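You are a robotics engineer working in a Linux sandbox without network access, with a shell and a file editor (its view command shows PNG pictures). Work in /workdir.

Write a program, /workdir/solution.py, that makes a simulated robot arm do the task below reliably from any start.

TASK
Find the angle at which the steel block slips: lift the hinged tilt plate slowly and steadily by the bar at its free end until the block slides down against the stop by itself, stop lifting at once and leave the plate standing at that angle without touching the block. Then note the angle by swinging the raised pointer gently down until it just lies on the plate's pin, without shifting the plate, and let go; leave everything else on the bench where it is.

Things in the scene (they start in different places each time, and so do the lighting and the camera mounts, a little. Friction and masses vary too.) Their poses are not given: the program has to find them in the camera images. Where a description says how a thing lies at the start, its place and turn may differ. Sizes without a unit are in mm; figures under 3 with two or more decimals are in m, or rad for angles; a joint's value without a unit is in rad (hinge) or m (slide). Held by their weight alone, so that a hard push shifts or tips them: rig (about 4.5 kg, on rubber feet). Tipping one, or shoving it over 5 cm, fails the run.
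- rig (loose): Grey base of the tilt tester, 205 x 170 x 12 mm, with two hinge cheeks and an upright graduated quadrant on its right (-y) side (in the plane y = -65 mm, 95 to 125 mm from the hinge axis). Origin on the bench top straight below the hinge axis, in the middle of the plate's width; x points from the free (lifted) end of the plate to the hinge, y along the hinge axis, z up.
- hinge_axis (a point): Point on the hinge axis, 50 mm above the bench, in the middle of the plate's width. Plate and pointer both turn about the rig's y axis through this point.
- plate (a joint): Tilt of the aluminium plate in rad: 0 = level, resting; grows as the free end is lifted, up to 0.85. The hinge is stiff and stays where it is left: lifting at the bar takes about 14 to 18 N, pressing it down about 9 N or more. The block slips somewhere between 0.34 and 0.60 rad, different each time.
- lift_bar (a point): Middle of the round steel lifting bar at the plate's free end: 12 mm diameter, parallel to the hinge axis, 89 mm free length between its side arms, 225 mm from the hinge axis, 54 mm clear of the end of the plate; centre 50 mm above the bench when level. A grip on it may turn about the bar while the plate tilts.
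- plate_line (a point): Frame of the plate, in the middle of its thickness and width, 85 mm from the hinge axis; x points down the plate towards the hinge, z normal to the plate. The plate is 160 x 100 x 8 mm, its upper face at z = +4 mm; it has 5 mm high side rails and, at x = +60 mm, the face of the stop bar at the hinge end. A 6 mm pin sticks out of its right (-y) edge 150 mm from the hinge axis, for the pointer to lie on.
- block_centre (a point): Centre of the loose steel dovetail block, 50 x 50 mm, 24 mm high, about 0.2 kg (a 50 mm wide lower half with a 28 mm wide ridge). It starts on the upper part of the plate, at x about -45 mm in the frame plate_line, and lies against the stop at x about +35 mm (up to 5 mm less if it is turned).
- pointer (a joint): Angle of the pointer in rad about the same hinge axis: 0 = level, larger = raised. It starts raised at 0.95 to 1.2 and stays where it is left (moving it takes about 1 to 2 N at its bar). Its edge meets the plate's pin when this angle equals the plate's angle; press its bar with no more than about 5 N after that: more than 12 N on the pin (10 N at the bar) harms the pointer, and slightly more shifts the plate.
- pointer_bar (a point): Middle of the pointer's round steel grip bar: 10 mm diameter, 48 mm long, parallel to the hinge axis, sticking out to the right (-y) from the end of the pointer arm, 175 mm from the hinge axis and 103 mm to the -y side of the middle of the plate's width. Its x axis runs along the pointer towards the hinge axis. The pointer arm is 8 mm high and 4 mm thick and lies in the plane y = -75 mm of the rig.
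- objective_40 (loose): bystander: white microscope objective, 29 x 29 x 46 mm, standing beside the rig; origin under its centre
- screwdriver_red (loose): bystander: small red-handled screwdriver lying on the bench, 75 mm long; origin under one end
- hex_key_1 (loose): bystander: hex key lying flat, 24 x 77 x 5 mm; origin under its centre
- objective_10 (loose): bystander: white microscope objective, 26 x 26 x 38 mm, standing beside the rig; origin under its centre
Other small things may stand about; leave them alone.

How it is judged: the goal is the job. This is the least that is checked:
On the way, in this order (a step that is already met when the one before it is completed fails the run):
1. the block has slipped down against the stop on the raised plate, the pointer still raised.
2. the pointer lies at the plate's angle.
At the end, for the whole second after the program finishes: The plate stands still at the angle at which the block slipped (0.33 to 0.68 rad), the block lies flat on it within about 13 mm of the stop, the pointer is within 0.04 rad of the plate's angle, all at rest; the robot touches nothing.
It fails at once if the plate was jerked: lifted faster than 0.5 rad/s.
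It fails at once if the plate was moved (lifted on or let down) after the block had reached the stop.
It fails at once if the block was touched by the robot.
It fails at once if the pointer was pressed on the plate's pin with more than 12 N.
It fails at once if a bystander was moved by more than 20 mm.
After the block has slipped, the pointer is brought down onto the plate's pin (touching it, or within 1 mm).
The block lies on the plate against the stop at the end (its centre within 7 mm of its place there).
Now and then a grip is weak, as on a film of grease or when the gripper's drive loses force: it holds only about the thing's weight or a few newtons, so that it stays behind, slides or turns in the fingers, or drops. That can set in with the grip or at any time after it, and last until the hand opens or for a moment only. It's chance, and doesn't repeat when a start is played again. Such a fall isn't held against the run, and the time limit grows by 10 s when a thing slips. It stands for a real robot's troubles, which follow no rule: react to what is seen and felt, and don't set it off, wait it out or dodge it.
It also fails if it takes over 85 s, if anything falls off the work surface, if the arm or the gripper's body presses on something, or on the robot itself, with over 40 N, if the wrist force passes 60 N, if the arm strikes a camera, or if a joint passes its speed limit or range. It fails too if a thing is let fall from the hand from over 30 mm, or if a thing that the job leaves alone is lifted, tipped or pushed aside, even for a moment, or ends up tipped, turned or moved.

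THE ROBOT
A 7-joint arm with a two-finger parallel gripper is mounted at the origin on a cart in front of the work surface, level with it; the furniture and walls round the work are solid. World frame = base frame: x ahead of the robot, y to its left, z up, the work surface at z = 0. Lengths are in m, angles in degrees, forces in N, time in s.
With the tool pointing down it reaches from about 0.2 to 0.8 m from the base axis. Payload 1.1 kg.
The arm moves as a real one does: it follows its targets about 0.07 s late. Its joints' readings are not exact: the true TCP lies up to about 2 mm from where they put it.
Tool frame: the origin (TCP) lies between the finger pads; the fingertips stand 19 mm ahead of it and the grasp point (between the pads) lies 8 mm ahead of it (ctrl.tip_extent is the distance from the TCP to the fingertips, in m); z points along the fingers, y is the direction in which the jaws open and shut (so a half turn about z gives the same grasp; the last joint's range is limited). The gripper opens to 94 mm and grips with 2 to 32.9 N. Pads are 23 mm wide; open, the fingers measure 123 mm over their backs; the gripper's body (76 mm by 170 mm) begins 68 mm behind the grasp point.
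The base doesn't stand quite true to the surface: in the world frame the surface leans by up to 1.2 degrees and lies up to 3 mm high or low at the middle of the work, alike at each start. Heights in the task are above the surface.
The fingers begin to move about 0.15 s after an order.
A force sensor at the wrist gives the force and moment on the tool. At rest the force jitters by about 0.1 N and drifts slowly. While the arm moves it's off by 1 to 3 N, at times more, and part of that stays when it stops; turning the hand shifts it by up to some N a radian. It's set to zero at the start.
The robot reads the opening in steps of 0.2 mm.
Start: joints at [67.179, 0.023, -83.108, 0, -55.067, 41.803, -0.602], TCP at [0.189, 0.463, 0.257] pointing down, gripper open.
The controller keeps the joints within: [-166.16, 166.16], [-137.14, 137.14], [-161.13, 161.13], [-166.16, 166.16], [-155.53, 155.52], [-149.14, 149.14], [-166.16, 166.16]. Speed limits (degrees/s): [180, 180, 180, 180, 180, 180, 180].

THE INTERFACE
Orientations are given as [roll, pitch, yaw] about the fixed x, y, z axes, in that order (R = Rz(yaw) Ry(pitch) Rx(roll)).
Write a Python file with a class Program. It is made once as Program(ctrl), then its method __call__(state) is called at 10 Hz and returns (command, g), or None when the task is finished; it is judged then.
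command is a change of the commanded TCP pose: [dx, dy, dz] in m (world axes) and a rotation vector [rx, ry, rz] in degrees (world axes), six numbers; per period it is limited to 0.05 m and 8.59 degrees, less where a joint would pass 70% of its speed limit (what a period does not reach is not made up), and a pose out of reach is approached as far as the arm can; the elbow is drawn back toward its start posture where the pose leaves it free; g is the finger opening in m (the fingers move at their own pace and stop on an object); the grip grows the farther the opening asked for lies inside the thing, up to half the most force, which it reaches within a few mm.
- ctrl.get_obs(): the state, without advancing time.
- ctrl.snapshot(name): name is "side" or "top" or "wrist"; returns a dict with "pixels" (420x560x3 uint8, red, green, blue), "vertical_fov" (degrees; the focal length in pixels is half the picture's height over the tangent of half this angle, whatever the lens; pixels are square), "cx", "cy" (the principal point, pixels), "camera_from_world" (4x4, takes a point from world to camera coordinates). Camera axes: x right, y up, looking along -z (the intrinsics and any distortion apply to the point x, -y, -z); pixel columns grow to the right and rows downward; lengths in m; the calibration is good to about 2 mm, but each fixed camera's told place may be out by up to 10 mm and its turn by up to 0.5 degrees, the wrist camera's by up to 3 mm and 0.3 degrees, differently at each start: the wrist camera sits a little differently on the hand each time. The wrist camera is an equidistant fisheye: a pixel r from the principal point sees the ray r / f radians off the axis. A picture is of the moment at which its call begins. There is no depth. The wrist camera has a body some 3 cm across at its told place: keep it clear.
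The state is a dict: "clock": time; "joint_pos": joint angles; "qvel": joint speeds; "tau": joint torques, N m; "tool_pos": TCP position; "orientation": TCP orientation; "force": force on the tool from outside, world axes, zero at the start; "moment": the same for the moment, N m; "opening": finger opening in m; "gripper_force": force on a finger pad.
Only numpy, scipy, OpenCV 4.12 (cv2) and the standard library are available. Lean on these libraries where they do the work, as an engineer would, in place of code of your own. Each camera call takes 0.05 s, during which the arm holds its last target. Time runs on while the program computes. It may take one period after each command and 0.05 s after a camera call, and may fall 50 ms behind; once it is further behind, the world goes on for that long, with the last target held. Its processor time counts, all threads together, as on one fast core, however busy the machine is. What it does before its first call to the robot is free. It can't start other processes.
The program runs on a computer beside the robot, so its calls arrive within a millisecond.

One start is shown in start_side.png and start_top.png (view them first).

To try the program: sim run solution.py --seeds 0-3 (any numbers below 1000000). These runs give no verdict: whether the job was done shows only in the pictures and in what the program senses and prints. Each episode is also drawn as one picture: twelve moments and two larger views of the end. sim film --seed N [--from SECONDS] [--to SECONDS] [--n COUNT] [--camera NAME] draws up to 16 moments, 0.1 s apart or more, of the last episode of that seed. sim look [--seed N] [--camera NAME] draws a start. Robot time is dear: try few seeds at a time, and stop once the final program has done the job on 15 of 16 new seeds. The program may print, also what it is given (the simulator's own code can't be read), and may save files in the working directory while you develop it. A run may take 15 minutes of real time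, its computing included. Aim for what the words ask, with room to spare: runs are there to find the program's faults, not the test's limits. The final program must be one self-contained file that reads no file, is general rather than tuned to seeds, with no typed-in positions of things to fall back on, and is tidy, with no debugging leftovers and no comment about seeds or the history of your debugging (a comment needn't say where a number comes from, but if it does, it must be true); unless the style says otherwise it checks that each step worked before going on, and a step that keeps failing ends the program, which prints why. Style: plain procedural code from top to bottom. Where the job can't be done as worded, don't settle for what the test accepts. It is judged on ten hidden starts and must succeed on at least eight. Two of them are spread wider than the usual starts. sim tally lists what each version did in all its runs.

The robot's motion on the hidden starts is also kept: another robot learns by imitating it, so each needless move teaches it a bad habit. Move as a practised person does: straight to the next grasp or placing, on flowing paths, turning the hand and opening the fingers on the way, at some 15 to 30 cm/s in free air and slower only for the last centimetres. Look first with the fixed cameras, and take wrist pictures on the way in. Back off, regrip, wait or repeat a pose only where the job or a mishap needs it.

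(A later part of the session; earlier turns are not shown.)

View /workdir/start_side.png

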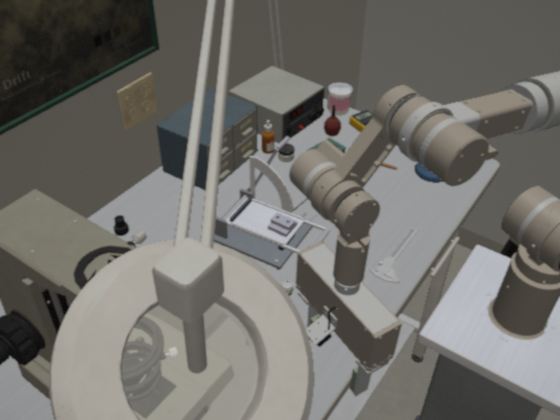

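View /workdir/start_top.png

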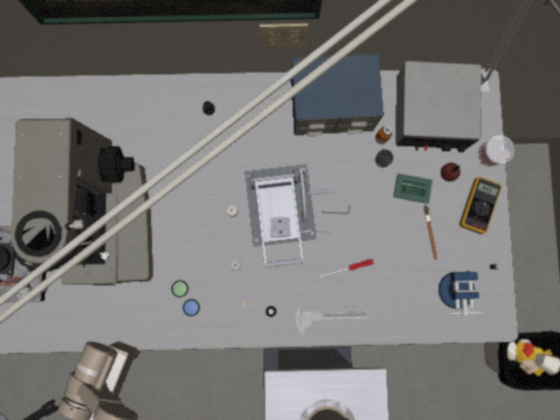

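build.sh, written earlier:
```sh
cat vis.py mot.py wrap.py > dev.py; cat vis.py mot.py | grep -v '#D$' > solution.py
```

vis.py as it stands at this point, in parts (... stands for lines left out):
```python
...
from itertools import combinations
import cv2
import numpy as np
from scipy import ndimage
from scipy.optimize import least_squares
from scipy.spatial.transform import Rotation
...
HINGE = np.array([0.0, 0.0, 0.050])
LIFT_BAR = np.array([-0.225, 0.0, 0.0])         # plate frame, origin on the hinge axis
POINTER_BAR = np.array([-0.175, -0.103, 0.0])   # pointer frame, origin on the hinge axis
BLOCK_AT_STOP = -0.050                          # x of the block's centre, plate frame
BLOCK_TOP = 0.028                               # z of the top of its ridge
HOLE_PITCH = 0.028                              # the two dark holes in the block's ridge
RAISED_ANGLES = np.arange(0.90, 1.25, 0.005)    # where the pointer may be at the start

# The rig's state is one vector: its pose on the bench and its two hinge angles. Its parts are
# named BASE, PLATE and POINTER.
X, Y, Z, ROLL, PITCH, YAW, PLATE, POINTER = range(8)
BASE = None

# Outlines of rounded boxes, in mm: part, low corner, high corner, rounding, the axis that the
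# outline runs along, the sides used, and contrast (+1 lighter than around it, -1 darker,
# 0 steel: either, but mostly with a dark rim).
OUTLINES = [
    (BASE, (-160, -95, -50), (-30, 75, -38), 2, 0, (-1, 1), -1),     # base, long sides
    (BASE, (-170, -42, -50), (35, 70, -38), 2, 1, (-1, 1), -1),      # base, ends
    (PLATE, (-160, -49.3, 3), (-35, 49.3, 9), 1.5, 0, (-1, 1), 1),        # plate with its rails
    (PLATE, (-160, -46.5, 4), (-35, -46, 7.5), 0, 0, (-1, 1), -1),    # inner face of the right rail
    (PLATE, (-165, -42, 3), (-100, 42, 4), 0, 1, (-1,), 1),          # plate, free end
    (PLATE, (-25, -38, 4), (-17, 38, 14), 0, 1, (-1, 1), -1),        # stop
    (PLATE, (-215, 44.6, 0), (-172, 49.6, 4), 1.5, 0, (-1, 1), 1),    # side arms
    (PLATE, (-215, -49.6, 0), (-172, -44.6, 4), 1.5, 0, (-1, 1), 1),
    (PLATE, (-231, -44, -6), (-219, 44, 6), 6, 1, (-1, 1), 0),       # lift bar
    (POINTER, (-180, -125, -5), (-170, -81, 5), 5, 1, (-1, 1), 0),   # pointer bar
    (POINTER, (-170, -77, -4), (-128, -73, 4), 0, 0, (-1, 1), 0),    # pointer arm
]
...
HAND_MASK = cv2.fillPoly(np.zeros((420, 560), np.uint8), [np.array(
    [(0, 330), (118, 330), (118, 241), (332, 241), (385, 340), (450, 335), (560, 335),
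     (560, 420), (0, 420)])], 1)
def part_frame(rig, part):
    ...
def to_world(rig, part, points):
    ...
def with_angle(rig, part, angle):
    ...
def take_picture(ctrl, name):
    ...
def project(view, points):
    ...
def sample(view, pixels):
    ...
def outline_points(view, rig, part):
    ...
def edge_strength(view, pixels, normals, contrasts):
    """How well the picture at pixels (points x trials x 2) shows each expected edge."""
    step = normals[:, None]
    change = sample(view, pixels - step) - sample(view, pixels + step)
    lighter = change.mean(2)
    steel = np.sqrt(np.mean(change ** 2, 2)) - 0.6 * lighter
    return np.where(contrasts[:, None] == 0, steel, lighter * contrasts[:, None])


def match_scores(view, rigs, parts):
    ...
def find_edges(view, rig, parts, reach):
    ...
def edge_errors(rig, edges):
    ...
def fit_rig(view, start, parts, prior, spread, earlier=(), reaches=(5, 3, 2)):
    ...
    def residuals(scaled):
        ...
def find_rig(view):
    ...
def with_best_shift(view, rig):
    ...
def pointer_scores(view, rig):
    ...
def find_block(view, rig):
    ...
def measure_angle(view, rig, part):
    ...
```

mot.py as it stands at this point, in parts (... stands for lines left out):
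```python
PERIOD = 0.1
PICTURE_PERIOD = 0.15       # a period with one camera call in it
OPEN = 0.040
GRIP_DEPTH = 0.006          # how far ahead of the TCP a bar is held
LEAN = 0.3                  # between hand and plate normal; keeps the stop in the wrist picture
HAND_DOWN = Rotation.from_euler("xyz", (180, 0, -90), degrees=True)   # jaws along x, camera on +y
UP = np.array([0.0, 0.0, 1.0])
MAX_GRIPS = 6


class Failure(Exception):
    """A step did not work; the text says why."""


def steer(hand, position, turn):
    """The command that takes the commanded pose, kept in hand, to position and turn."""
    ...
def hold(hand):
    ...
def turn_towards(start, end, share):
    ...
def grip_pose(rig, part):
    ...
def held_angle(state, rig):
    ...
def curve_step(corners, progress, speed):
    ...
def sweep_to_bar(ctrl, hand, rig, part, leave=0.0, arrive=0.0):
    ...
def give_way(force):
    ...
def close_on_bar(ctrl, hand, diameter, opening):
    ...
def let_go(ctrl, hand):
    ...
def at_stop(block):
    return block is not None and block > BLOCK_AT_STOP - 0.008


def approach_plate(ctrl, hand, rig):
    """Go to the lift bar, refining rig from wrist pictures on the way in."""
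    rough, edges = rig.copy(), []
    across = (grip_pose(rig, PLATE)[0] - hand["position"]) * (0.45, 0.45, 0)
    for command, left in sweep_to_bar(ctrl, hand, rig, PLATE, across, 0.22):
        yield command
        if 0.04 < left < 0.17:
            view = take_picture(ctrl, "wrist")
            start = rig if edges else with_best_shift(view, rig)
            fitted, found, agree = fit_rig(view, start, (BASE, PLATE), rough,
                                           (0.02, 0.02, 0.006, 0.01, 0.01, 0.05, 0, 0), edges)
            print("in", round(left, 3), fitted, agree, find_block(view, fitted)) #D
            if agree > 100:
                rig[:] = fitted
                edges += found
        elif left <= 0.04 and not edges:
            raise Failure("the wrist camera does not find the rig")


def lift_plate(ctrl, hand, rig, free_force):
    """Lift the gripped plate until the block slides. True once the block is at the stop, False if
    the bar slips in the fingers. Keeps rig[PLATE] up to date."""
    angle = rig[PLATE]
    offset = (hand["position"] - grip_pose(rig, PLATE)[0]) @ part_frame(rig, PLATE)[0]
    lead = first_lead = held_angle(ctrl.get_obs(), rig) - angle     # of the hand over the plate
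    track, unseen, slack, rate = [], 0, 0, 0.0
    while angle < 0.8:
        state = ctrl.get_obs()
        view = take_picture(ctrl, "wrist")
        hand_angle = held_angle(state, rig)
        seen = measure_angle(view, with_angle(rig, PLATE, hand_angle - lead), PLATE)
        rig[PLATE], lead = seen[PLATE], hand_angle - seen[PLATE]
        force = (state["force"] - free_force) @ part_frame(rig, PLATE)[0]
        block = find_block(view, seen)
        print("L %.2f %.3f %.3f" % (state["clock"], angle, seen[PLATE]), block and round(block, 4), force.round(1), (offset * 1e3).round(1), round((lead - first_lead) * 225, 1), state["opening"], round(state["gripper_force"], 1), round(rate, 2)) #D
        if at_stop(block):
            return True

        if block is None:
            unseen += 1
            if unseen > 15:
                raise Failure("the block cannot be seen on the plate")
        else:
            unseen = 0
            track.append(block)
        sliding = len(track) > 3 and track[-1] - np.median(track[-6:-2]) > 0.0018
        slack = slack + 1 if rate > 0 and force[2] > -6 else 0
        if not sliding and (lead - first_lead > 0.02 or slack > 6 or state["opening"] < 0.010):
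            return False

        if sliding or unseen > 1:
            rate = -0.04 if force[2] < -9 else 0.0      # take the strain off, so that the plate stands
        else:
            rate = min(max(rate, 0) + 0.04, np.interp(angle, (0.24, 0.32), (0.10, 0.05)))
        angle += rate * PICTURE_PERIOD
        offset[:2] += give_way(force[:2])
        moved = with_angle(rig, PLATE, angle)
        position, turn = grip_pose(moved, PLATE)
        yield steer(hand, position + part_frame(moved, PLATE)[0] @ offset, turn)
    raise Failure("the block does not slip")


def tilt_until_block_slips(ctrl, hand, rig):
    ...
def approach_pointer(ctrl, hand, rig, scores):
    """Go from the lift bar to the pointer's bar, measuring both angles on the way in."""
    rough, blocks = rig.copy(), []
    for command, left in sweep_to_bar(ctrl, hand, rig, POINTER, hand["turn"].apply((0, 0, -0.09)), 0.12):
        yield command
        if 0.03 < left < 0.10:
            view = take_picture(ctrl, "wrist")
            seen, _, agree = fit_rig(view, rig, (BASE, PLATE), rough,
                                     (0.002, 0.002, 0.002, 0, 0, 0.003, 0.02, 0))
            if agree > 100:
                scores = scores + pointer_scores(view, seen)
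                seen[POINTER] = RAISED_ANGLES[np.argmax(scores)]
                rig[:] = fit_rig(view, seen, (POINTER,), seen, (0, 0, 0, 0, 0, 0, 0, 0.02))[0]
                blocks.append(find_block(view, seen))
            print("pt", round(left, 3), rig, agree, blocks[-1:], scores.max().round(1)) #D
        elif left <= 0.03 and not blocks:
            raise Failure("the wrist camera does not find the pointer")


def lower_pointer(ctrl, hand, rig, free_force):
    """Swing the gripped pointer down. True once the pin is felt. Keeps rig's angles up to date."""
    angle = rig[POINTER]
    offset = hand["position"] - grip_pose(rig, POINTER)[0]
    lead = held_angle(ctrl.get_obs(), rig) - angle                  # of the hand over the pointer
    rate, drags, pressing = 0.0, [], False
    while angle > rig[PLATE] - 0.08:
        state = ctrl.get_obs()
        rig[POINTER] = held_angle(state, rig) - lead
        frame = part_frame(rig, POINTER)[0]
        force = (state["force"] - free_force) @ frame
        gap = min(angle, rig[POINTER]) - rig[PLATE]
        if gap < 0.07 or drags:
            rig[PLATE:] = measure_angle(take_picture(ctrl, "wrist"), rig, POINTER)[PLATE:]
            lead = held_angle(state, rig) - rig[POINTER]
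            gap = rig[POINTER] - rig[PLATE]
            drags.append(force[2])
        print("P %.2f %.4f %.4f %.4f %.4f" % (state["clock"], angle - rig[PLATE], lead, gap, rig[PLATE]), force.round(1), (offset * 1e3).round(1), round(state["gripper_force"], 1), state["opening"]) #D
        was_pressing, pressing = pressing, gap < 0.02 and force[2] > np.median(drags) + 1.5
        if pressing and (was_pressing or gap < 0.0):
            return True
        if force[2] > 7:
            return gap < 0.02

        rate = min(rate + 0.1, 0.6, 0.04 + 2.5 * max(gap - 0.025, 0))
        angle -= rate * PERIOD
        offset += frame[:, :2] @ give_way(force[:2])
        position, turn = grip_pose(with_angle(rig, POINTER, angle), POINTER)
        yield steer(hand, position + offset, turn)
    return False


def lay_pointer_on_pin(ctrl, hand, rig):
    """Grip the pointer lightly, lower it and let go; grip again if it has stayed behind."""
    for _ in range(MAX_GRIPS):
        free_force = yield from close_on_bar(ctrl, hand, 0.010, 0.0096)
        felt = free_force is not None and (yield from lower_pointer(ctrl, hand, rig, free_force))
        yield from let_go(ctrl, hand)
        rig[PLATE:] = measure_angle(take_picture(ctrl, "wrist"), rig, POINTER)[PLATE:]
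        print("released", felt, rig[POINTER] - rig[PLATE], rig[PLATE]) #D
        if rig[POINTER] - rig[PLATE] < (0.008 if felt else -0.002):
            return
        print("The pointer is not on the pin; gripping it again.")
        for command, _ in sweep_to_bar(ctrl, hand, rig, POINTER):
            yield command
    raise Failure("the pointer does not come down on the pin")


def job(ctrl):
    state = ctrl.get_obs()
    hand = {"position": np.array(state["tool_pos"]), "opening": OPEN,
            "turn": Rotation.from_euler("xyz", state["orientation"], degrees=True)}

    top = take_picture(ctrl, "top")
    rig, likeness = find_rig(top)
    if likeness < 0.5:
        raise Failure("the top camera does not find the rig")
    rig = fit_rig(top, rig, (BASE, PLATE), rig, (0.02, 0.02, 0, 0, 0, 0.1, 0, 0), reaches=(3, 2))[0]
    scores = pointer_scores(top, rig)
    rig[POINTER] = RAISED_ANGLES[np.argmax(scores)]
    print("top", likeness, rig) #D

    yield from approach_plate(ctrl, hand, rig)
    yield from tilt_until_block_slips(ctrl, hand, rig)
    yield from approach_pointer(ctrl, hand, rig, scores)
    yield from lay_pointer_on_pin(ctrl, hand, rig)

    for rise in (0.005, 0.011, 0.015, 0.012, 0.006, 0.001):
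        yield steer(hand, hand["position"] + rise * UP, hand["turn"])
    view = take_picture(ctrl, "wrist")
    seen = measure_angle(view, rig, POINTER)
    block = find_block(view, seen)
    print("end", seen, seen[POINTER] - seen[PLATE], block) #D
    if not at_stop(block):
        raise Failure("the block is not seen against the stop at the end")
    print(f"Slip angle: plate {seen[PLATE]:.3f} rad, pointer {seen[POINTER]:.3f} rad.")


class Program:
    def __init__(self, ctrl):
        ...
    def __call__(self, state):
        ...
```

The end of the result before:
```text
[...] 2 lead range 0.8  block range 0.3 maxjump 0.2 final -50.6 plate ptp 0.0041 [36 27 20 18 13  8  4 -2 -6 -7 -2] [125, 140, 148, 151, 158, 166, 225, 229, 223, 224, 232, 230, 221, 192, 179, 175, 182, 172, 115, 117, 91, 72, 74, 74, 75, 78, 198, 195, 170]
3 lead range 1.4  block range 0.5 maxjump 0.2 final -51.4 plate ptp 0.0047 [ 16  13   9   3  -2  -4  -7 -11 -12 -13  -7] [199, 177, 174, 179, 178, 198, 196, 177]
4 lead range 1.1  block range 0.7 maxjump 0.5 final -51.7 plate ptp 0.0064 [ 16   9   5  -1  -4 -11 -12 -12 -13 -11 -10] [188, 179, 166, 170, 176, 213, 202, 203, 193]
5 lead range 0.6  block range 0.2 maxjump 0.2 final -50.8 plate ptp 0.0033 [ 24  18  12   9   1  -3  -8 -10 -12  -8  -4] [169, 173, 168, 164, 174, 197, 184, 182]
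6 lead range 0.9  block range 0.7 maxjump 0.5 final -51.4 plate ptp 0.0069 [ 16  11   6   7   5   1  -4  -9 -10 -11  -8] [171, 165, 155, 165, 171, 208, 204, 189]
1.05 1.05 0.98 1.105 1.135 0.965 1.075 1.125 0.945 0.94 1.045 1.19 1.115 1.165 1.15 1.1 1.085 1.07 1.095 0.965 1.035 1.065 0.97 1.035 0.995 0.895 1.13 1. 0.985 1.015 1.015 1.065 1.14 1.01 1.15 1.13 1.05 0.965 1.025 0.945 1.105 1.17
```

```bash
cd /workdir; python3 - <<'E'
s=open('vis.py').read()
s=s.replace("    steel = np.sqrt(np.mean(change ** 2, 2)) - 0.6 * lighter\n","    rim_weight = 0.6 if view[\"fisheye\"] else 0.0        # only the wrist camera resolves the dark rim\n    steel = np.sqrt(np.mean(change ** 2, 2)) - rim_weight * lighter\n")
s=s.replace("\n# The rig's state","GAP_BIAS = -0.009                               # pointer less plate angle, as seen when on the pin\n\n# The rig's state")
s+='''

def measure_gap(ctrl, rig):
    """The angle left between pointer and pin, from a wrist picture. Updates rig[POINTER]."""
    seen = measure_angle(take_picture(ctrl, "wrist"), rig, POINTER)
    rig[POINTER] = rig[PLATE] + seen[POINTER] - seen[PLATE]
    return seen[POINTER] - seen[PLATE] - GAP_BIAS
'''
open('vis.py','w').write(s)
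s=open('mot.py').read()
s=s.replace("agree > 100","agree > MIN_EDGES").replace("MAX_GRIPS = 6\n","MAX_GRIPS = 6\nMIN_EDGES = 80              # edge points that must agree for a fit to be believed\n")
s=s.replace("BLOCK_AT_STOP - 0.008","BLOCK_AT_STOP - 0.011")
s=s.replace('''            rig[PLATE:] = measure_angle(take_picture(ctrl, "wrist"), rig, POINTER)[PLATE:]
            lead = held_angle(state, rig) - rig[POINTER]
            gap = rig[POINTER] - rig[PLATE]
''','''            gap = measure_gap(ctrl, rig)
            lead = held_angle(state, rig) - rig[POINTER]
''')
s=s.replace("if gap < 0.07 or drags","if gap < 0.05 or drags")
s=s.replace("pressing = pressing, gap < 0.02 and","pressing = pressing, gap < 0.025 and").replace("(was_pressing or gap < 0.0)","(was_pressing or gap < 0.004)").replace("return gap < 0.02\n","return gap < 0.025\n")
s=s.replace("Keeps rig's angles up to date","Keeps rig[POINTER] up to date")
s=s.replace('''        rig[PLATE:] = measure_angle(take_picture(ctrl, "wrist"), rig, POINTER)[PLATE:]
        print("released", felt, rig[POINTER] - rig[PLATE], rig[PLATE]) #D
        if rig[POINTER] - rig[PLATE] < (0.008 if felt else -0.002):
''','''        gap = measure_gap(ctrl, rig)
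        print("released", felt, gap, rig[PLATE]) #D
        if gap < (0.012 if felt else 0.003):
''')
s=s.replace('''        elif left <= 0.03 and not blocks:
            raise Failure("the wrist camera does not find the pointer")''','''        elif left <= 0.03 and not any(map(at_stop, blocks)):
            raise Failure("the wrist camera does not show the plate with the block at its stop")''')
s=s.replace('''    block = find_block(view, seen)
    print("end", seen, seen[POINTER] - seen[PLATE], block) #D
    if not at_stop(block):
        raise Failure("the block is not seen against the stop at the end")
    print(f"Slip angle: plate {seen[PLATE]:.3f} rad, pointer {seen[POINTER]:.3f} rad.")''','''    print("end", seen, seen[POINTER] - seen[PLATE] - GAP_BIAS, find_block(view, seen)) #D
    if abs(seen[PLATE] - rig[PLATE]) > 0.025 or abs(seen[POINTER] - seen[PLATE]) > 0.03:
        raise Failure("the plate or the pointer has not stayed where it was left")
    print(f"The block slipped at {seen[PLATE]:.2f} rad; the pointer lies on the pin.")''')
s=s.replace('''"""Go from the lift bar to the pointer's bar, measuring both angles on the way in."""''','''"""Go from the lift bar to the pointer's bar, measuring both angles on the way in. scores holds
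    the evidence so far for each of RAISED_ANGLES."""''')
open('mot.py','w').write(s)
E
sh build.sh; cat dev.py > inj.py; cat >> inj.py <<'E'
_Q = Program
class Program(_Q):
    def __call__(s, st):
        r = _Q.__call__(s, st)
        if r is None: return r
        if not hasattr(s, 'mode'): s.mode = int(s.f.split('r')[-1]) % 2; s.done = False; s.on = False; s.n = 0
        c, g = r; t = st['clock']
        if g == 0.0:
            if s.mode == 0 and t > 7.2 and not s.done: s.on = True; g = 0.0119
            if s.mode == 1 and (5.0 < t < 5.2 or 7.0 < t < 7.5): g = 0.0119
        elif g < 0.011:
            s.n += 1
            if s.n > 8: g = 0.0099
        elif s.on: s.done = True
        return c, g
E
sim run inj.py --seeds 7; sim run inj.py --seeds 8; cat d/r7.txt d/r8.txt | cut -c1-130
```

```text
seed 7: ran (22.49 s, 0.69 s of it while the program computed)
  peaks (forces smoothed over 0.04 s; joint_speed as a share of its limit): {'wrist_N': 20.38, 'joint_speed': 0.2}
  printed:
    /workdir/d/r7
seed 7 drawn, picture: /workdir/pics/film_11_7.png
1 run
seed 8: ran (21.33 s, 0.68 s of it while the program computed)
  peaks (forces smoothed over 0.04 s; joint_speed as a share of its limit): {'wrist_N': 18.46, 'joint_speed': 0.32}
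  printed:
    /workdir/d/r8
seed 8 drawn, picture: /workdir/pics/film_12_8.png
1 run
top 0.8098932504653931 [ 0.7041  0.1212  0.      0.      0.     -0.1802  0.      1.14  ]
in 0.166 [ 0.7059  0.1219  0.0033  0.0128 -0.0051 -0.1843  0.      1.14  ] 190 -0.132574040375903
in 0.137 [ 0.7061  0.1219  0.0032  0.0146 -0.007  -0.1841  0.      1.14  ] 182 -0.13253621346914934
in 0.109 [ 0.7063  0.1219  0.0031  0.0155 -0.0078 -0.1844  0.      1.14  ] 173 -0.132608399315308
in 0.081 [ 0.7062  0.122   0.0029  0.0162 -0.0063 -0.1848  0.      1.14  ] 172 -0.13291348772310435
in 0.059 [ 0.7061  0.1221  0.0028  0.0165 -0.0057 -0.1851  0.      1.14  ] 175 -0.13301484176313888
in 0.043 [ 0.7061  0.1222  0.0027  0.0161 -0.0063 -0.1852  0.      1.14  ] 159 -0.13302714942396127
grip 3.25 0.011484 16.450481414794922 [-0.5271  0.6981  0.6461]
L 3.25 0.000 -0.002 -0.1323 [-0.6  0.6  0.6] [-0. -0.  0.] 0.5 0.011484 16.5 0.0
L 3.40 0.006 -0.002 -0.1323 [-0.8  4.7  0.1] [-0. -0.  0.] 0.4 0.011484 16.5 0.04
L 3.55 0.018 -0.001 -0.1323 [  8.9   7.  -14.4] [-0.   0.2  0. ] 0.5 0.011484 16.5 0.08
L 3.70 0.033 0.004 -0.1323 [  8.2   5.9 -15.1] [0.5 0.5 0. ] 0.3 0.011484 16.4 0.1
L 3.85 0.048 0.016 -0.1322 [  7.2   5.7 -14.6] [0.9 0.8 0. ] 0.6 0.011484 16.4 0.1
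L 4.00 0.063 0.027 -0.1319 [  7.3   6.  -14.6] [1.3 1.1 0. ] 1.0 0.011484 16.4 0.1
L 4.15 0.078 0.042 -0.132 [  5.8   4.7 -14.4] [1.7 1.4 0. ] 0.7 0.011484 16.4 0.1
L 4.30 0.093 0.055 -0.132 [  6.    5.1 -14.5] [1.9 1.5 0. ] 0.8 0.011484 16.4 0.1
L 4.45 0.108 0.068 -0.132 [  6.5   5.8 -15. ] [2.2 1.8 0. ] 0.9 0.011484 16.4 0.1
L 4.60 0.123 0.082 -0.132 [  5.1   5.1 -14.6] [2.5 2.  0. ] 0.9 0.011484 16.4 0.1
L 4.75 0.138 0.095 -0.1321 [  5.3   4.9 -14.7] [2.7 2.2 0. ] 0.8 0.011484 16.4 0.1
L 4.90 0.153 0.110 -0.1322 [  4.6   3.8 -14.3] [3.  2.5 0. ] 0.6 0.011484 16.4 0.1
L 5.05 0.168 0.126 -0.1322 [  5.1   3.4 -15. ] [3.1 2.6 0. ] 0.7 0.011484 16.4 0.1
L 5.20 0.183 0.156 -0.1328 [  3.4   0.5 -14.9] [3.4 2.7 0. ] -0.1 0.011484 16.4 0.1
L 5.35 0.198 0.169 -0.1325 [-3.3 -1.7 -7.9] [3.5 2.7 0. ] 1.8 0.01188 3.6 0.1
L 5.50 0.213 0.172 -0.1324 [ -1.7  -0.1 -14.8] [3.4 2.7 0. ] 4.5 0.011484 16.4 0.1
L 5.65 0.228 0.189 -0.1326 [ -2.5  -1.2 -15.3] [3.4 2.7 0. ] 4.0 0.011484 16.4 0.1
L 5.80 0.243 0.203 -0.1326 [ -3.   -1.1 -14.7] [3.3 2.7 0. ] 4.1 0.011484 16.5 0.1
L 5.95 0.258 0.218 -0.1325 [ -3.1  -1.5 -15.3] [3.3 2.7 0. ] 4.1 0.011484 16.4 0.1
L 6.10 0.271 0.233 -0.1326 [ -2.5  -1.7 -14.4] [3.2 2.7 0. ] 4.0 0.011484 16.5 0.09
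L 6.25 0.283 0.246 -0.1326 [ -2.5  -0.8 -14.5] [3.1 2.7 0. ] 4.0 0.011484 16.4 0.08
L 6.40 0.294 0.258 -0.1325 [ -2.   -1.4 -14.5] [3.1 2.7 0. ] 4.0 0.011484 16.4 0.07
L 6.55 0.304 0.268 -0.1325 [ -2.1  -1.4 -14.4] [3.1 2.7 0. ] 4.2 0.011484 16.5 0.07
L 6.70 0.313 0.278 -0.1325 [ -2.   -1.5 -14.3] [3.1 2.7 0. ] 4.1 0.011484 16.4 0.06
L 6.85 0.321 0.286 -0.1325 [ -1.6  -2.  -14.4] [3.1 2.7 0. ] 4.2 0.011484 16.4 0.05
L 7.00 0.329 0.295 -0.1325 [ -2.   -1.9 -14.5] [3.1 2.7 0. ] 4.1 0.011484 16.4 0.05
L 7.15 0.336 0.303 -0.1325 [ -2.3  -2.  -14.3] [3.1 2.7 0. ] 4.0 0.011484 16.4 0.05
L 7.30 0.344 0.310 -0.1326 [ -1.8  -1.6 -14. ] [3.1 2.7 0. ] 4.0 0.011484 16.4 0.05
L 7.45 0.351 0.317 -0.1326 [-5.4 -1.  -8.7] [3.1 2.7 0. ] 4.4 0.01188 4.0 0.05
L 7.60 0.359 0.317 -0.1326 [-6.6 -0.  -8.4] [2.8 2.7 0. ] 7.6 0.012077999999999998 4.2 0.05
The lift bar slipped; gripping it again.
grip 8.7 0.011484 16.44995391368866 [ 0.3128 -1.7364  1.9789]
L 8.70 0.313 0.315 -0.1325 [-0.  -1.6  2.1] [0. 0. 0.] -0.4 0.011484 16.4 0.0
L 8.85 0.319 0.315 -0.1325 [ 3.8 -1.5 -1.8] [0. 0. 0.] -0.3 0.011484 16.5 0.04
L 9.00 0.327 0.315 -0.1325 [ 14.8   1.2 -12.6] [0.1 0.  0. ] -0.1 0.011484 16.5 0.05
L 9.15 0.334 0.315 -0.1324 [ 15.4   0.3 -14.2] [1. 0. 0.] -0.1 0.011484 16.5 0.05
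L 9.30 0.342 0.320 -0.1326 [ 12.1  -1.7 -14.1] [2. 0. 0.] -0.5 0.011484 16.5 0.05
L 9.45 0.349 0.323 -0.1324 [ 10.   -2.  -14.4] [2.7 0.  0. ] -0.1 0.011484 16.5 0.05
L 9.60 0.357 0.327 -0.1322 [  8.9  -1.  -13.9] [ 3.2 -0.   0. ] 0.2 0.011484 16.5 0.05
L 9.75 0.364 0.342 -0.1326 [  8.7  -2.6 -14.4] [ 3.7 -0.   0. ] -0.4 0.011484 16.5 0.05
L 9.90 0.372 0.352 -0.1322 [  5.6  -2.3 -13.9] [ 4.2 -0.   0. ] 0.2 0.011484 16.4 0.05
L 10.05 0.379 0.363 -0.1324 [  1.8  -1.2 -14. ] [ 4.4 -0.1  0. ] 0.0 0.011484 16.4 0.05
L 10.20 0.387 0.373 -0.1325 [ -0.4  -1.4 -14.7] [ 4.4 -0.1  0. ] -0.3 0.011484 16.4 0.05
L 10.35 0.394 0.381 -0.1325 [ -0.2  -1.2 -14.8] [ 4.4 -0.1  0. ] -0.4 0.011484 16.4 0.05
L 10.50 0.402 0.388 -0.1325 [ -0.2  -1.4 -13.9] [ 4.4 -0.1  0. ] -0.4 0.011484 16.4 0.05
L 10.65 0.409 0.395 -0.1324 [ -0.7  -1.  -13.7] [ 4.4 -0.1  0. ] -0.2 0.011484 16.4 0.05
L 10.80 0.417 0.403 -0.1325 [ -0.5  -1.6 -14.2] [ 4.4 -0.1  0. ] -0.4 0.011484 16.4 0.05
L 10.95 0.424 0.410 -0.1324 [  0.4  -1.3 -14.1] [ 4.4 -0.1  0. ] -0.2 0.011484 16.4 0.05
L 11.10 0.432 0.418 -0.1324 [  0.3  -1.  -14.5] [ 4.4 -0.1  0. ] -0.3 0.011484 16.4 0.05
L 11.25 0.439 0.426 -0.1325 [ -0.4  -1.6 -13.9] [ 4.4 -0.1  0. ] -0.3 0.011484 16.4 0.05
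L 11.40 0.447 0.433 -0.1325 [  0.5  -1.7 -14.2] [ 4.4 -0.1  0. ] -0.3 0.011484 16.4 0.05
L 11.55 0.454 0.441 -0.1325 [  0.4  -2.2 -13.7] [ 4.4 -0.1  0. ] -0.4 0.011484 16.4 0.05
L 11.70 0.462 0.448 -0.1324 [  0.3  -1.8 -13.6] [ 4.4 -0.1  0. ] -0.2 0.011484 16.4 0.05
L 11.85 0.469 0.455 -0.1324 [  0.7  -1.7 -14.2] [ 4.4 -0.1  0. ] -0.1 0.011484 16.4 0.05
L 12.00 0.477 0.463 -0.1324 [  0.5  -1.6 -14.3] [ 4.4 -0.1  0. ] -0.1 0.011484 16.4 0.05
L 12.15 0.484 0.470 -0.1324 [  0.5  -1.8 -14. ] [ 4.4 -0.1  0. ] -0.1 0.011484 16.4 0.05
L 12.30 0.492 0.478 -0.1324 [  0.8  -1.8 -13.8] [ 4.4 -0.1  0. ] -0.1 0.011484 16.4 0.05
L 12.45 0.499 0.485 -0.1324 [  0.   -2.2 -13.7] [ 4.4 -0.1  0. ] -0.1 0.011484 16.4 0.05
L 12.60 0.507 0.493 -0.1324 [  0.9  -1.9 -14.3] [ 4.4 -0.1  0. ] -0.0 0.011484 16.4 0.05
L 12.75 0.514 0.500 -0.1324 [  0.7  -1.4 -13.6] [ 4.4 -0.1  0. ] 0.1 0.011484 16.4 0.05
L 12.90 0.522 0.507 -0.1324 [  0.4  -1.3 -13.6] [ 4.4 -0.1  0. ] 0.2 0.011484 16.4 0.05
L 13.05 0.529 0.515 -0.1324 [  0.5  -1.8 -14. ] [ 4.4 -0.1  0. ] 0.1 0.011484 16.4 0.05
L 13.20 0.537 0.523 -0.1316 [  0.8  -2.1 -13.9] [ 4.4 -0.1  0. ] 0.0 0.011484 16.4 0.05
L 13.35 0.544 0.531 -0.125 [  1.   -2.4 -13.4] [ 4.4 -0.1  0. ] -0.1 0.011484 16.4 0.05
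L 13.50 0.538 0.536 -0.1096 [ -0.4  -2.  -12.8] [ 4.4 -0.1  0. ] -0.1 0.011484 16.4 -0.04
L 13.65 0.532 0.535 -0.0845 [-6.9 -3.4 -6.4] [ 4.4 -0.1  0. ] -0.1 0.011484 16.4 -0.04
L 13.80 0.532 0.535 -0.0515 [-6.  -3.4 -7.8] [ 4.1 -0.2  0. ] -0.1 0.011484 16.5 0.0
pt 0.096 [ 0.7057  0.1209  0.0009  0.0161 -0.0063 -0.1861  0.5464  1.1583] 213 [np.float64(-0.05035349880431016)] 3.6
pt 0.071 [ 0.7057  0.1206  0.0008  0.0161 -0.0063 -0.1864  0.543   1.1525] 206 [np.float64(-0.0501911753758153)] 6.1
pt 0.052 [ 0.7057  0.1206  0.0005  0.0161 -0.0063 -0.1853  0.5481  1.1478] 192 [np.float64(-0.0504442407016272)] 9.4
pt 0.037 [ 0.7057  0.1206  0.0003  0.0161 -0.0063 -0.1865  0.5455  1.1471] 190 [np.float64(-0.05035650919497105)] 13.3
grip 16.45 0.009701999999999999 4.613561108708382 [ 1.8718 -0.3528 -1.379 ]
P 16.45 0.6016 0.0064 0.6016 0.5455 [ 2.  -0.   1.2] [0. 0. 0.] 4.6 0.009701999999999999
P 16.55 0.5916 0.0064 0.5916 0.5455 [-4.1 -0.   1.6] [ 0. -0. -0.] 6.0 0.009701999999999999
P 16.65 0.5716 0.0064 0.5716 0.5455 [-10.    1.3   1.4] [-0.1  0.   0.1] 6.1 0.009701999999999999
P 16.75 0.5416 0.0064 0.5416 0.5455 [-7.7  5.   1.2] [-0.3  0.   0.6] 6.1 0.009701999999999999
P 16.85 0.5016 0.0064 0.5016 0.5455 [-5.3  7.3  1.6] [-0.4  0.3  1. ] 6.1 0.009701999999999999
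P 16.95 0.4516 0.0064 0.4516 0.5455 [-2.   2.5  1.5] [-0.5  0.7  1.2] 2.1 0.009899999999999999
P 17.05 0.3916 0.0064 0.3916 0.5455 [-0.   2.2  0.8] [-0.5  0.7  1.2] 1.5 0.009899999999999999
P 17.15 0.3316 0.0064 0.3316 0.5455 [-0.5  0.3  1.2] [-0.5  0.7  1.2] 1.5 0.009899999999999999
P 17.25 0.2716 0.0064 0.2716 0.5455 [0.3 0.1 2.1] [-0.5  0.7  1.2] 1.5 0.009899999999999999
P 17.35 0.2116 0.0064 0.2116 0.5455 [0.5 0.3 1.6] [-0.5  0.7  1.2] 1.6 0.009899999999999999
P 17.45 0.1609 0.0064 0.1609 0.5455 [ 1.7 -1.5  0.6] [-0.5  0.7  1.2] 1.6 0.009899999999999999
P 17.55 0.1230 0.0064 0.1230 0.5455 [ 4.5 -1.2  0.4] [-0.5  0.7  1.2] 1.9 0.009899999999999999
P 17.65 0.0945 0.0064 0.0945 0.5455 [ 5.7 -2.1  0.8] [-0.3  0.7  1.1] 2.3 0.009899999999999999
P 17.75 0.0731 0.0064 0.0731 0.5455 [ 5.6 -1.9  0.8] [-0.1  0.6  0.9] 2.3 0.009899999999999999
P 17.85 0.0571 0.0064 0.0571 0.5455 [ 5.  -2.  -0.3] [0.1 0.6 0.8] 2.0 0.009899999999999999
P 17.95 0.0451 0.0131 0.0567 0.5455 [ 4.6 -1.9  0.9] [0.2 0.6 0.7] 2.0 0.009899999999999999
P 18.10 0.0331 0.0147 0.0445 0.5455 [ 4.3 -2.3  0.8] [0.4 0.6 0.6] 1.9 0.009899999999999999
P 18.25 0.0243 0.0143 0.0340 0.5455 [ 4.7 -3.   1.2] [0.5 0.5 0.5] 2.1 0.009899999999999999
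P 18.40 0.0180 0.0156 0.0241 0.5455 [ 4.1 -2.7  1. ] [0.7 0.4 0.4] 2.0 0.009899999999999999
P 18.55 0.0140 0.0141 0.0200 0.5455 [ 4.1 -2.9  0.7] [0.8 0.3 0.3] 2.0 0.009899999999999999
P 18.70 0.0100 0.0142 0.0159 0.5455 [ 3.8 -2.8  0.5] [0.9 0.3 0.2] 1.9 0.009899999999999999
P 18.85 0.0060 0.0152 0.0104 0.5455 [ 4.  -2.6  1.3] [1.  0.2 0.2] 1.8 0.009899999999999999
P 19.00 0.0020 0.0154 0.0057 0.5455 [ 3.6 -2.7  0.5] [1.1 0.1 0.1] 1.6 0.009899999999999999
P 19.15 -0.0020 0.0156 0.0010 0.5455 [ 3.6 -2.5  0.7] [1.2 0.1 0. ] 1.4 0.009899999999999999
P 19.30 -0.0060 0.0137 -0.0010 0.5455 [ 2.7 -2.1  1.5] [ 1.3  0.  -0. ] 1.4 0.009899999999999999
P 19.45 -0.0100 0.0146 -0.0031 0.5455 [ 1.9 -1.3  2.5] [ 1.3  0.  -0.1] 1.3 0.009899999999999999
released True -0.00319978706840208 0.5454843096212418
end [ 0.7055  0.1214 -0.0001  0.0161 -0.0063 -0.1854  0.5443  0.5368] 0.0014986439619415395 -0.049694380409569944
The block slipped at 0.54 rad; the pointer lies on the pin.
top 0.8268276453018188 [0.6576 0.2176 0.     0.     0.     0.0907 0.     0.99  ]
in 0.145 [ 0.66    0.2224  0.0034  0.014  -0.0049  0.0901  0.      0.99  ] 171 -0.1261616839160658
in 0.116 [ 0.6602  0.2229  0.0041  0.0169 -0.0092  0.0905  0.      0.99  ] 182 -0.12570923386497154
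in 0.088 [ 0.6601  0.2231  0.0043  0.017  -0.0108  0.0911  0.      0.99  ] 170 -0.1262992517775836
in 0.065 [ 0.6599  0.2232  0.004   0.0173 -0.0097  0.0907  0.      0.99  ] 165 -0.12641193760166355
in 0.047 [ 0.6599  0.2234  0.004   0.0178 -0.011   0.0907  0.      0.99  ] 172 -0.1263855397895401
grip 3.1 0.011484 16.447830498218536 [-0.3798  0.0136 -0.2233]
L 3.10 0.000 -0.003 -0.1253 [-0.4  0.  -0.2] [-0. -0.  0.] 0.7 0.011484 16.4 0.0
L 3.25 0.006 -0.003 -0.1253 [ 0.4  4.  -1.3] [-0. -0.  0.] 0.6 0.011484 16.4 0.04
L 3.40 0.018 -0.005 -0.1251 [  7.4   7.2 -11.6] [-0.   0.1  0. ] 1.3 0.011484 16.4 0.08
L 3.55 0.033 0.003 -0.1256 [  8.1   7.1 -14.9] [0.4 0.5 0. ] 0.2 0.011484 16.5 0.1
L 3.70 0.048 0.015 -0.1255 [  8.    6.4 -14.2] [0.8 0.9 0. ] 0.4 0.011484 16.5 0.1
L 3.85 0.063 0.027 -0.1254 [  8.2   5.6 -14.9] [1.2 1.2 0. ] 0.6 0.011484 16.5 0.1
L 4.00 0.078 0.038 -0.1252 [  6.6   6.  -14.5] [1.7 1.4 0. ] 1.1 0.011484 16.5 0.1
L 4.15 0.093 0.052 -0.1253 [  6.    5.4 -14.6] [2.  1.7 0. ] 1.0 0.011484 16.5 0.1
L 4.30 0.108 0.064 -0.1252 [  6.3   5.2 -14.5] [2.3 1.9 0. ] 1.2 0.011484 16.5 0.1
L 4.45 0.123 0.078 -0.1252 [  6.2   4.6 -14.1] [2.6 2.2 0. ] 1.1 0.011484 16.5 0.1
L 4.60 0.138 0.092 -0.1252 [  5.    4.8 -13.5] [2.9 2.3 0. ] 0.9 0.011484 16.5 0.1
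L 4.75 0.153 0.107 -0.1252 [  5.4   4.5 -15. ] [3.1 2.5 0. ] 1.0 0.011484 16.5 0.1
L 4.90 0.168 0.126 -0.1252 [  5.1   3.  -14.3] [3.3 2.7 0. ] 0.9 0.011484 16.5 0.1
L 5.05 0.183 0.153 -0.1255 [  1.8   0.6 -14.4] [3.5 2.8 0. ] 0.5 0.011484 16.5 0.1
L 5.20 0.198 0.171 -0.1252 [ -0.1  -1.4 -14.7] [3.5 2.8 0. ] 1.0 0.011484 16.5 0.1
L 5.35 0.213 0.190 -0.1253 [ -2.   -3.  -15.2] [3.5 2.8 0. ] 0.6 0.011484 16.5 0.1
L 5.50 0.228 0.205 -0.1253 [ -1.3  -2.7 -14.8] [3.5 2.7 0. ] 0.7 0.011484 16.5 0.1
L 5.65 0.243 0.220 -0.1253 [ -1.8  -2.9 -15.2] [3.5 2.7 0. ] 0.8 0.011484 16.5 0.1
L 5.80 0.258 0.236 -0.1254 [ -0.8  -1.9 -14.8] [3.5 2.6 0. ] 0.5 0.011484 16.5 0.1
L 5.95 0.271 0.250 -0.1253 [ -1.1  -2.8 -14.3] [3.5 2.6 0. ] 0.6 0.011484 16.5 0.09
L 6.10 0.283 0.263 -0.1253 [ -1.9  -3.  -14.4] [3.5 2.5 0. ] 0.5 0.011484 16.5 0.08
L 6.25 0.294 0.275 -0.1253 [ -1.6  -2.7 -14.6] [3.5 2.5 0. ] 0.6 0.011484 16.5 0.07
L 6.40 0.304 0.286 -0.1254 [ -1.2  -2.4 -14.8] [3.5 2.4 0. ] 0.6 0.011484 16.5 0.07
L 6.55 0.313 0.295 -0.1253 [ -1.1  -2.8 -14.6] [3.5 2.4 0. ] 0.7 0.011484 16.5 0.06
L 6.70 0.321 0.304 -0.1253 [ -1.3  -2.3 -14.9] [3.5 2.3 0. ] 0.7 0.011484 16.5 0.05
L 6.85 0.329 0.312 -0.1253 [ -2.   -2.5 -14.6] [3.5 2.3 0. ] 0.7 0.011484 16.5 0.05
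L 7.00 0.336 0.319 -0.1253 [ -1.2  -2.  -14.2] [3.5 2.3 0. ] 0.7 0.011484 16.5 0.05
L 7.15 0.344 0.327 -0.1253 [ -1.7  -2.1 -14.2] [3.5 2.3 0. ] 0.6 0.011484 16.5 0.05
L 7.30 0.351 0.334 -0.1253 [ -1.   -2.4 -14.9] [3.5 2.3 0. ] 0.7 0.011484 16.5 0.05
L 7.45 0.359 0.342 -0.1253 [ -1.8  -2.3 -14.5] [3.5 2.2 0. ] 0.6 0.011484 16.5 0.05
L 7.60 0.366 0.348 -0.1254 [-5.5 -0.8 -8.1] [3.5 2.2 0. ] 1.3 0.01188 4.3 0.05
L 7.75 0.374 0.352 -0.1258 [-6.4  0.2 -8.5] [3.3 2.2 0. ] 3.4 0.012077999999999998 4.3 0.05
L 7.90 0.381 0.349 -0.1255 [-6.5  0.  -9.1] [3.  2.2 0. ] 5.5 0.012077999999999998 4.4 0.05
The lift bar slipped; gripping it again.
grip 9.0 0.011484 16.441575586795807 [ 0.5256 -1.4234  1.4865]
L 9.00 0.349 0.347 -0.1251 [-0.1 -1.4  1.6] [0. 0. 0.] 0.4 0.011484 16.4 0.0
L 9.15 0.355 0.347 -0.1252 [ 2.2 -1.8 -1. ] [0. 0. 0.] 0.3 0.011484 16.4 0.04
L 9.30 0.362 0.348 -0.1252 [ 12.6  -0.4 -11.9] [0. 0. 0.] 0.4 0.011484 16.4 0.05
L 9.45 0.370 0.352 -0.1258 [ 11.9  -1.2 -14.3] [0.8 0.  0. ] -0.4 0.011484 16.4 0.05
L 9.60 0.377 0.353 -0.1255 [  9.6  -2.7 -13.7] [1.5 0.  0. ] 0.1 0.011484 16.4 0.05
L 9.75 0.385 0.356 -0.1253 [  9.7  -5.2 -13.7] [ 2. -0.  0.] 0.4 0.011484 16.5 0.05
L 9.90 0.392 0.363 -0.1254 [  8.7  -4.8 -13.7] [ 2.5 -0.3  0. ] 0.3 0.011484 16.5 0.05
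L 10.05 0.400 0.371 -0.1256 [  7.7  -4.3 -14.1] [ 3.  -0.5  0. ] -0.2 0.011484 16.5 0.05
L 10.20 0.407 0.380 -0.1257 [  6.7  -4.4 -13.8] [ 3.4 -0.6  0. ] -0.3 0.011484 16.5 0.05
L 10.35 0.415 0.388 -0.1253 [  5.8  -4.7 -14. ] [ 3.7 -0.8  0. ] 0.5 0.011484 16.5 0.05
L 10.50 0.422 0.401 -0.1253 [  2.7  -3.9 -14.5] [ 4. -1.  0.] 0.4 0.011484 16.4 0.05
L 10.65 0.430 0.411 -0.1255 [  1.5  -3.3 -13.5] [ 4.  -1.1  0. ] -0.0 0.011484 16.4 0.05
L 10.80 0.437 0.419 -0.1256 [  1.6  -3.2 -13.9] [ 4.  -1.2  0. ] -0.1 0.011484 16.4 0.05
L 10.95 0.445 0.426 -0.1255 [  1.5  -3.2 -14.1] [ 4.  -1.3  0. ] 0.0 0.011484 16.4 0.05
L 11.10 0.452 0.433 -0.1254 [  1.8  -2.9 -14.2] [ 4.  -1.4  0. ] 0.1 0.011484 16.4 0.05
L 11.25 0.460 0.442 -0.1255 [  1.8  -2.5 -14.1] [ 4.  -1.4  0. ] -0.0 0.011484 16.4 0.05
L 11.40 0.467 0.449 -0.1255 [  2.1  -2.9 -14.3] [ 4.  -1.5  0. ] -0.1 0.011484 16.4 0.05
L 11.55 0.475 0.457 -0.1255 [  1.9  -2.9 -14.2] [ 4.  -1.5  0. ] -0.1 0.011484 16.4 0.05
L 11.70 0.482 0.464 -0.1255 [  1.7  -3.1 -14. ] [ 4.  -1.6  0. ] -0.0 0.011484 16.4 0.05
L 11.85 0.490 0.472 -0.1256 [  1.6  -2.7 -13.7] [ 4.  -1.7  0. ] -0.1 0.011484 16.4 0.05
L 12.00 0.497 0.478 -0.1254 [  1.8  -2.4 -13.9] [ 4.  -1.7  0. ] 0.3 0.011484 16.4 0.05
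L 12.15 0.505 0.485 -0.1254 [  1.1  -2.2 -14.3] [ 4.  -1.8  0. ] 0.3 0.011484 16.4 0.05
L 12.30 0.512 0.493 -0.1254 [  1.5  -2.3 -13.7] [ 4.  -1.8  0. ] 0.2 0.011484 16.4 0.05
L 12.45 0.520 0.501 -0.1254 [  1.7  -2.9 -13.3] [ 4.  -1.8  0. ] 0.3 0.011484 16.4 0.05
L 12.60 0.527 0.508 -0.1243 [  1.9  -2.8 -14.1] [ 4.  -1.8  0. ] 0.4 0.011484 16.4 0.05
L 12.75 0.535 0.515 -0.1165 [  2.1  -2.4 -13.7] [ 4.  -1.9  0. ] 0.4 0.011484 16.4 0.05
L 12.90 0.529 0.521 -0.0996 [  0.9  -2.3 -13. ] [ 4.  -1.9  0. ] 0.2 0.011484 16.4 -0.04
L 13.05 0.523 0.520 -0.0725 [-5.3 -3.2 -6.8] [ 4. -2.  0.] 0.3 0.011484 16.4 -0.04
L 13.20 0.523 0.521 -0.0511 [-4.6 -2.9 -7.8] [ 3.8 -2.   0. ] 0.0 0.011484 16.4 0.0
pt 0.082 [ 0.6609  0.2221  0.0035  0.0178 -0.011   0.0895  0.5282  0.9829] 194 [np.float64(-0.05010474632574674)] 2.5
pt 0.06 [ 0.6608  0.2226  0.0029  0.0178 -0.011   0.0899  0.5253  0.9729] 194 [np.float64(-0.05006372744936166)] 5.5
pt 0.043 [ 0.6601  0.2227  0.0024  0.0178 -0.011   0.0896  0.5284  0.9754] 196 [np.float64(-0.05015103192977688)] 9.3
pt 0.03 [ 0.6599  0.2229  0.0019  0.0178 -0.011   0.0898  0.5311  0.9758] 202 [np.float64(-0.050259390788837066)] 13.4
grip 15.75 0.009701999999999999 4.762671142816544 [ 2.1679 -0.0255 -1.5476]
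P 15.75 0.4447 0.0078 0.4447 0.5311 [ 2.5 -0.2  0.9] [ 0. -0.  0.] 4.8 0.009701999999999999
P 15.85 0.4347 0.0078 0.4347 0.5311 [-0.3 -1.6  1.7] [ 0.  0. -0.] 6.1 0.009701999999999999
P 15.95 0.4147 0.0078 0.4147 0.5311 [-9.1 -0.6  1.5] [ 0.  0. -0.] 6.3 0.009701999999999999
P 16.05 0.3847 0.0078 0.3847 0.5311 [-9.7  2.8  1.1] [-0.3 -0.   0.4] 6.4 0.009701999999999999
P 16.15 0.3447 0.0078 0.3447 0.5311 [-6.6  5.9  1.3] [-0.6 -0.   0.8] 6.3 0.009701999999999999
P 16.25 0.2947 0.0078 0.2947 0.5311 [-3.2  0.1  1.7] [-0.8  0.2  1.1] 2.1 0.009899999999999999
P 16.35 0.2347 0.0078 0.2347 0.5311 [0.5 1.7 2. ] [-0.9  0.2  1.1] 1.6 0.009899999999999999
P 16.45 0.1783 0.0078 0.1783 0.5311 [1.5 2.1 0.8] [-0.9  0.2  1.1] 1.8 0.009899999999999999
P 16.55 0.1359 0.0078 0.1359 0.5311 [3.2 2.  0.7] [-0.9  0.2  1.1] 2.2 0.009899999999999999
P 16.65 0.1042 0.0078 0.1042 0.5311 [ 6.2 -1.5  0.4] [-0.8  0.2  1.1] 2.6 0.009899999999999999
P 16.75 0.0804 0.0078 0.0804 0.5311 [ 5.2 -2.   1.6] [-0.6  0.3  0.9] 2.5 0.009899999999999999
P 16.85 0.0626 0.0078 0.0626 0.5311 [ 4.9 -2.8  0.8] [-0.4  0.3  0.8] 2.3 0.009899999999999999
P 16.95 0.0492 0.0149 0.0594 0.5311 [ 4.9 -2.7  1.4] [-0.2  0.2  0.6] 2.3 0.009899999999999999
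P 17.10 0.0366 0.0152 0.0462 0.5311 [ 3.9 -2.5  1.8] [-0.1  0.2  0.5] 2.1 0.009899999999999999
P 17.25 0.0273 0.0168 0.0327 0.5311 [ 4.3 -3.4  1.5] [0.1 0.2 0.5] 2.1 0.009899999999999999
P 17.40 0.0213 0.0163 0.0247 0.5311 [ 4.8 -2.9  1.3] [0.2 0.1 0.4] 2.1 0.009899999999999999
P 17.55 0.0173 0.0163 0.0192 0.5311 [ 4.1 -2.8  1.1] [0.4 0.1 0.3] 2.1 0.009899999999999999
P 17.70 0.0133 0.0164 0.0149 0.5311 [ 4.  -2.1  0.9] [0.5 0.  0.2] 2.0 0.009899999999999999
P 17.85 0.0093 0.0167 0.0097 0.5311 [ 3.9 -3.1  0.9] [0.6 0.  0.1] 1.9 0.009899999999999999
P 18.00 0.0053 0.0189 0.0029 0.5311 [ 3.4 -3.2  1.1] [ 0.7 -0.   0.1] 1.7 0.009899999999999999
P 18.15 0.0013 0.0180 0.0006 0.5311 [ 2.7 -2.9  2.2] [ 0.8 -0.1  0. ] 1.7 0.009899999999999999
P 18.30 -0.0027 0.0177 -0.0004 0.5311 [ 2.2 -2.   3.6] [ 0.9 -0.2 -0. ] 1.7 0.009899999999999999
released True -0.0013589790597499183 0.5311360772552571
end [ 0.6597  0.2232  0.002   0.0178 -0.011   0.0909  0.5272  0.5215] 0.003263089094046703 -0.0495974231071761
The block slipped at 0.53 rad; the pointer lies on the pin.
```

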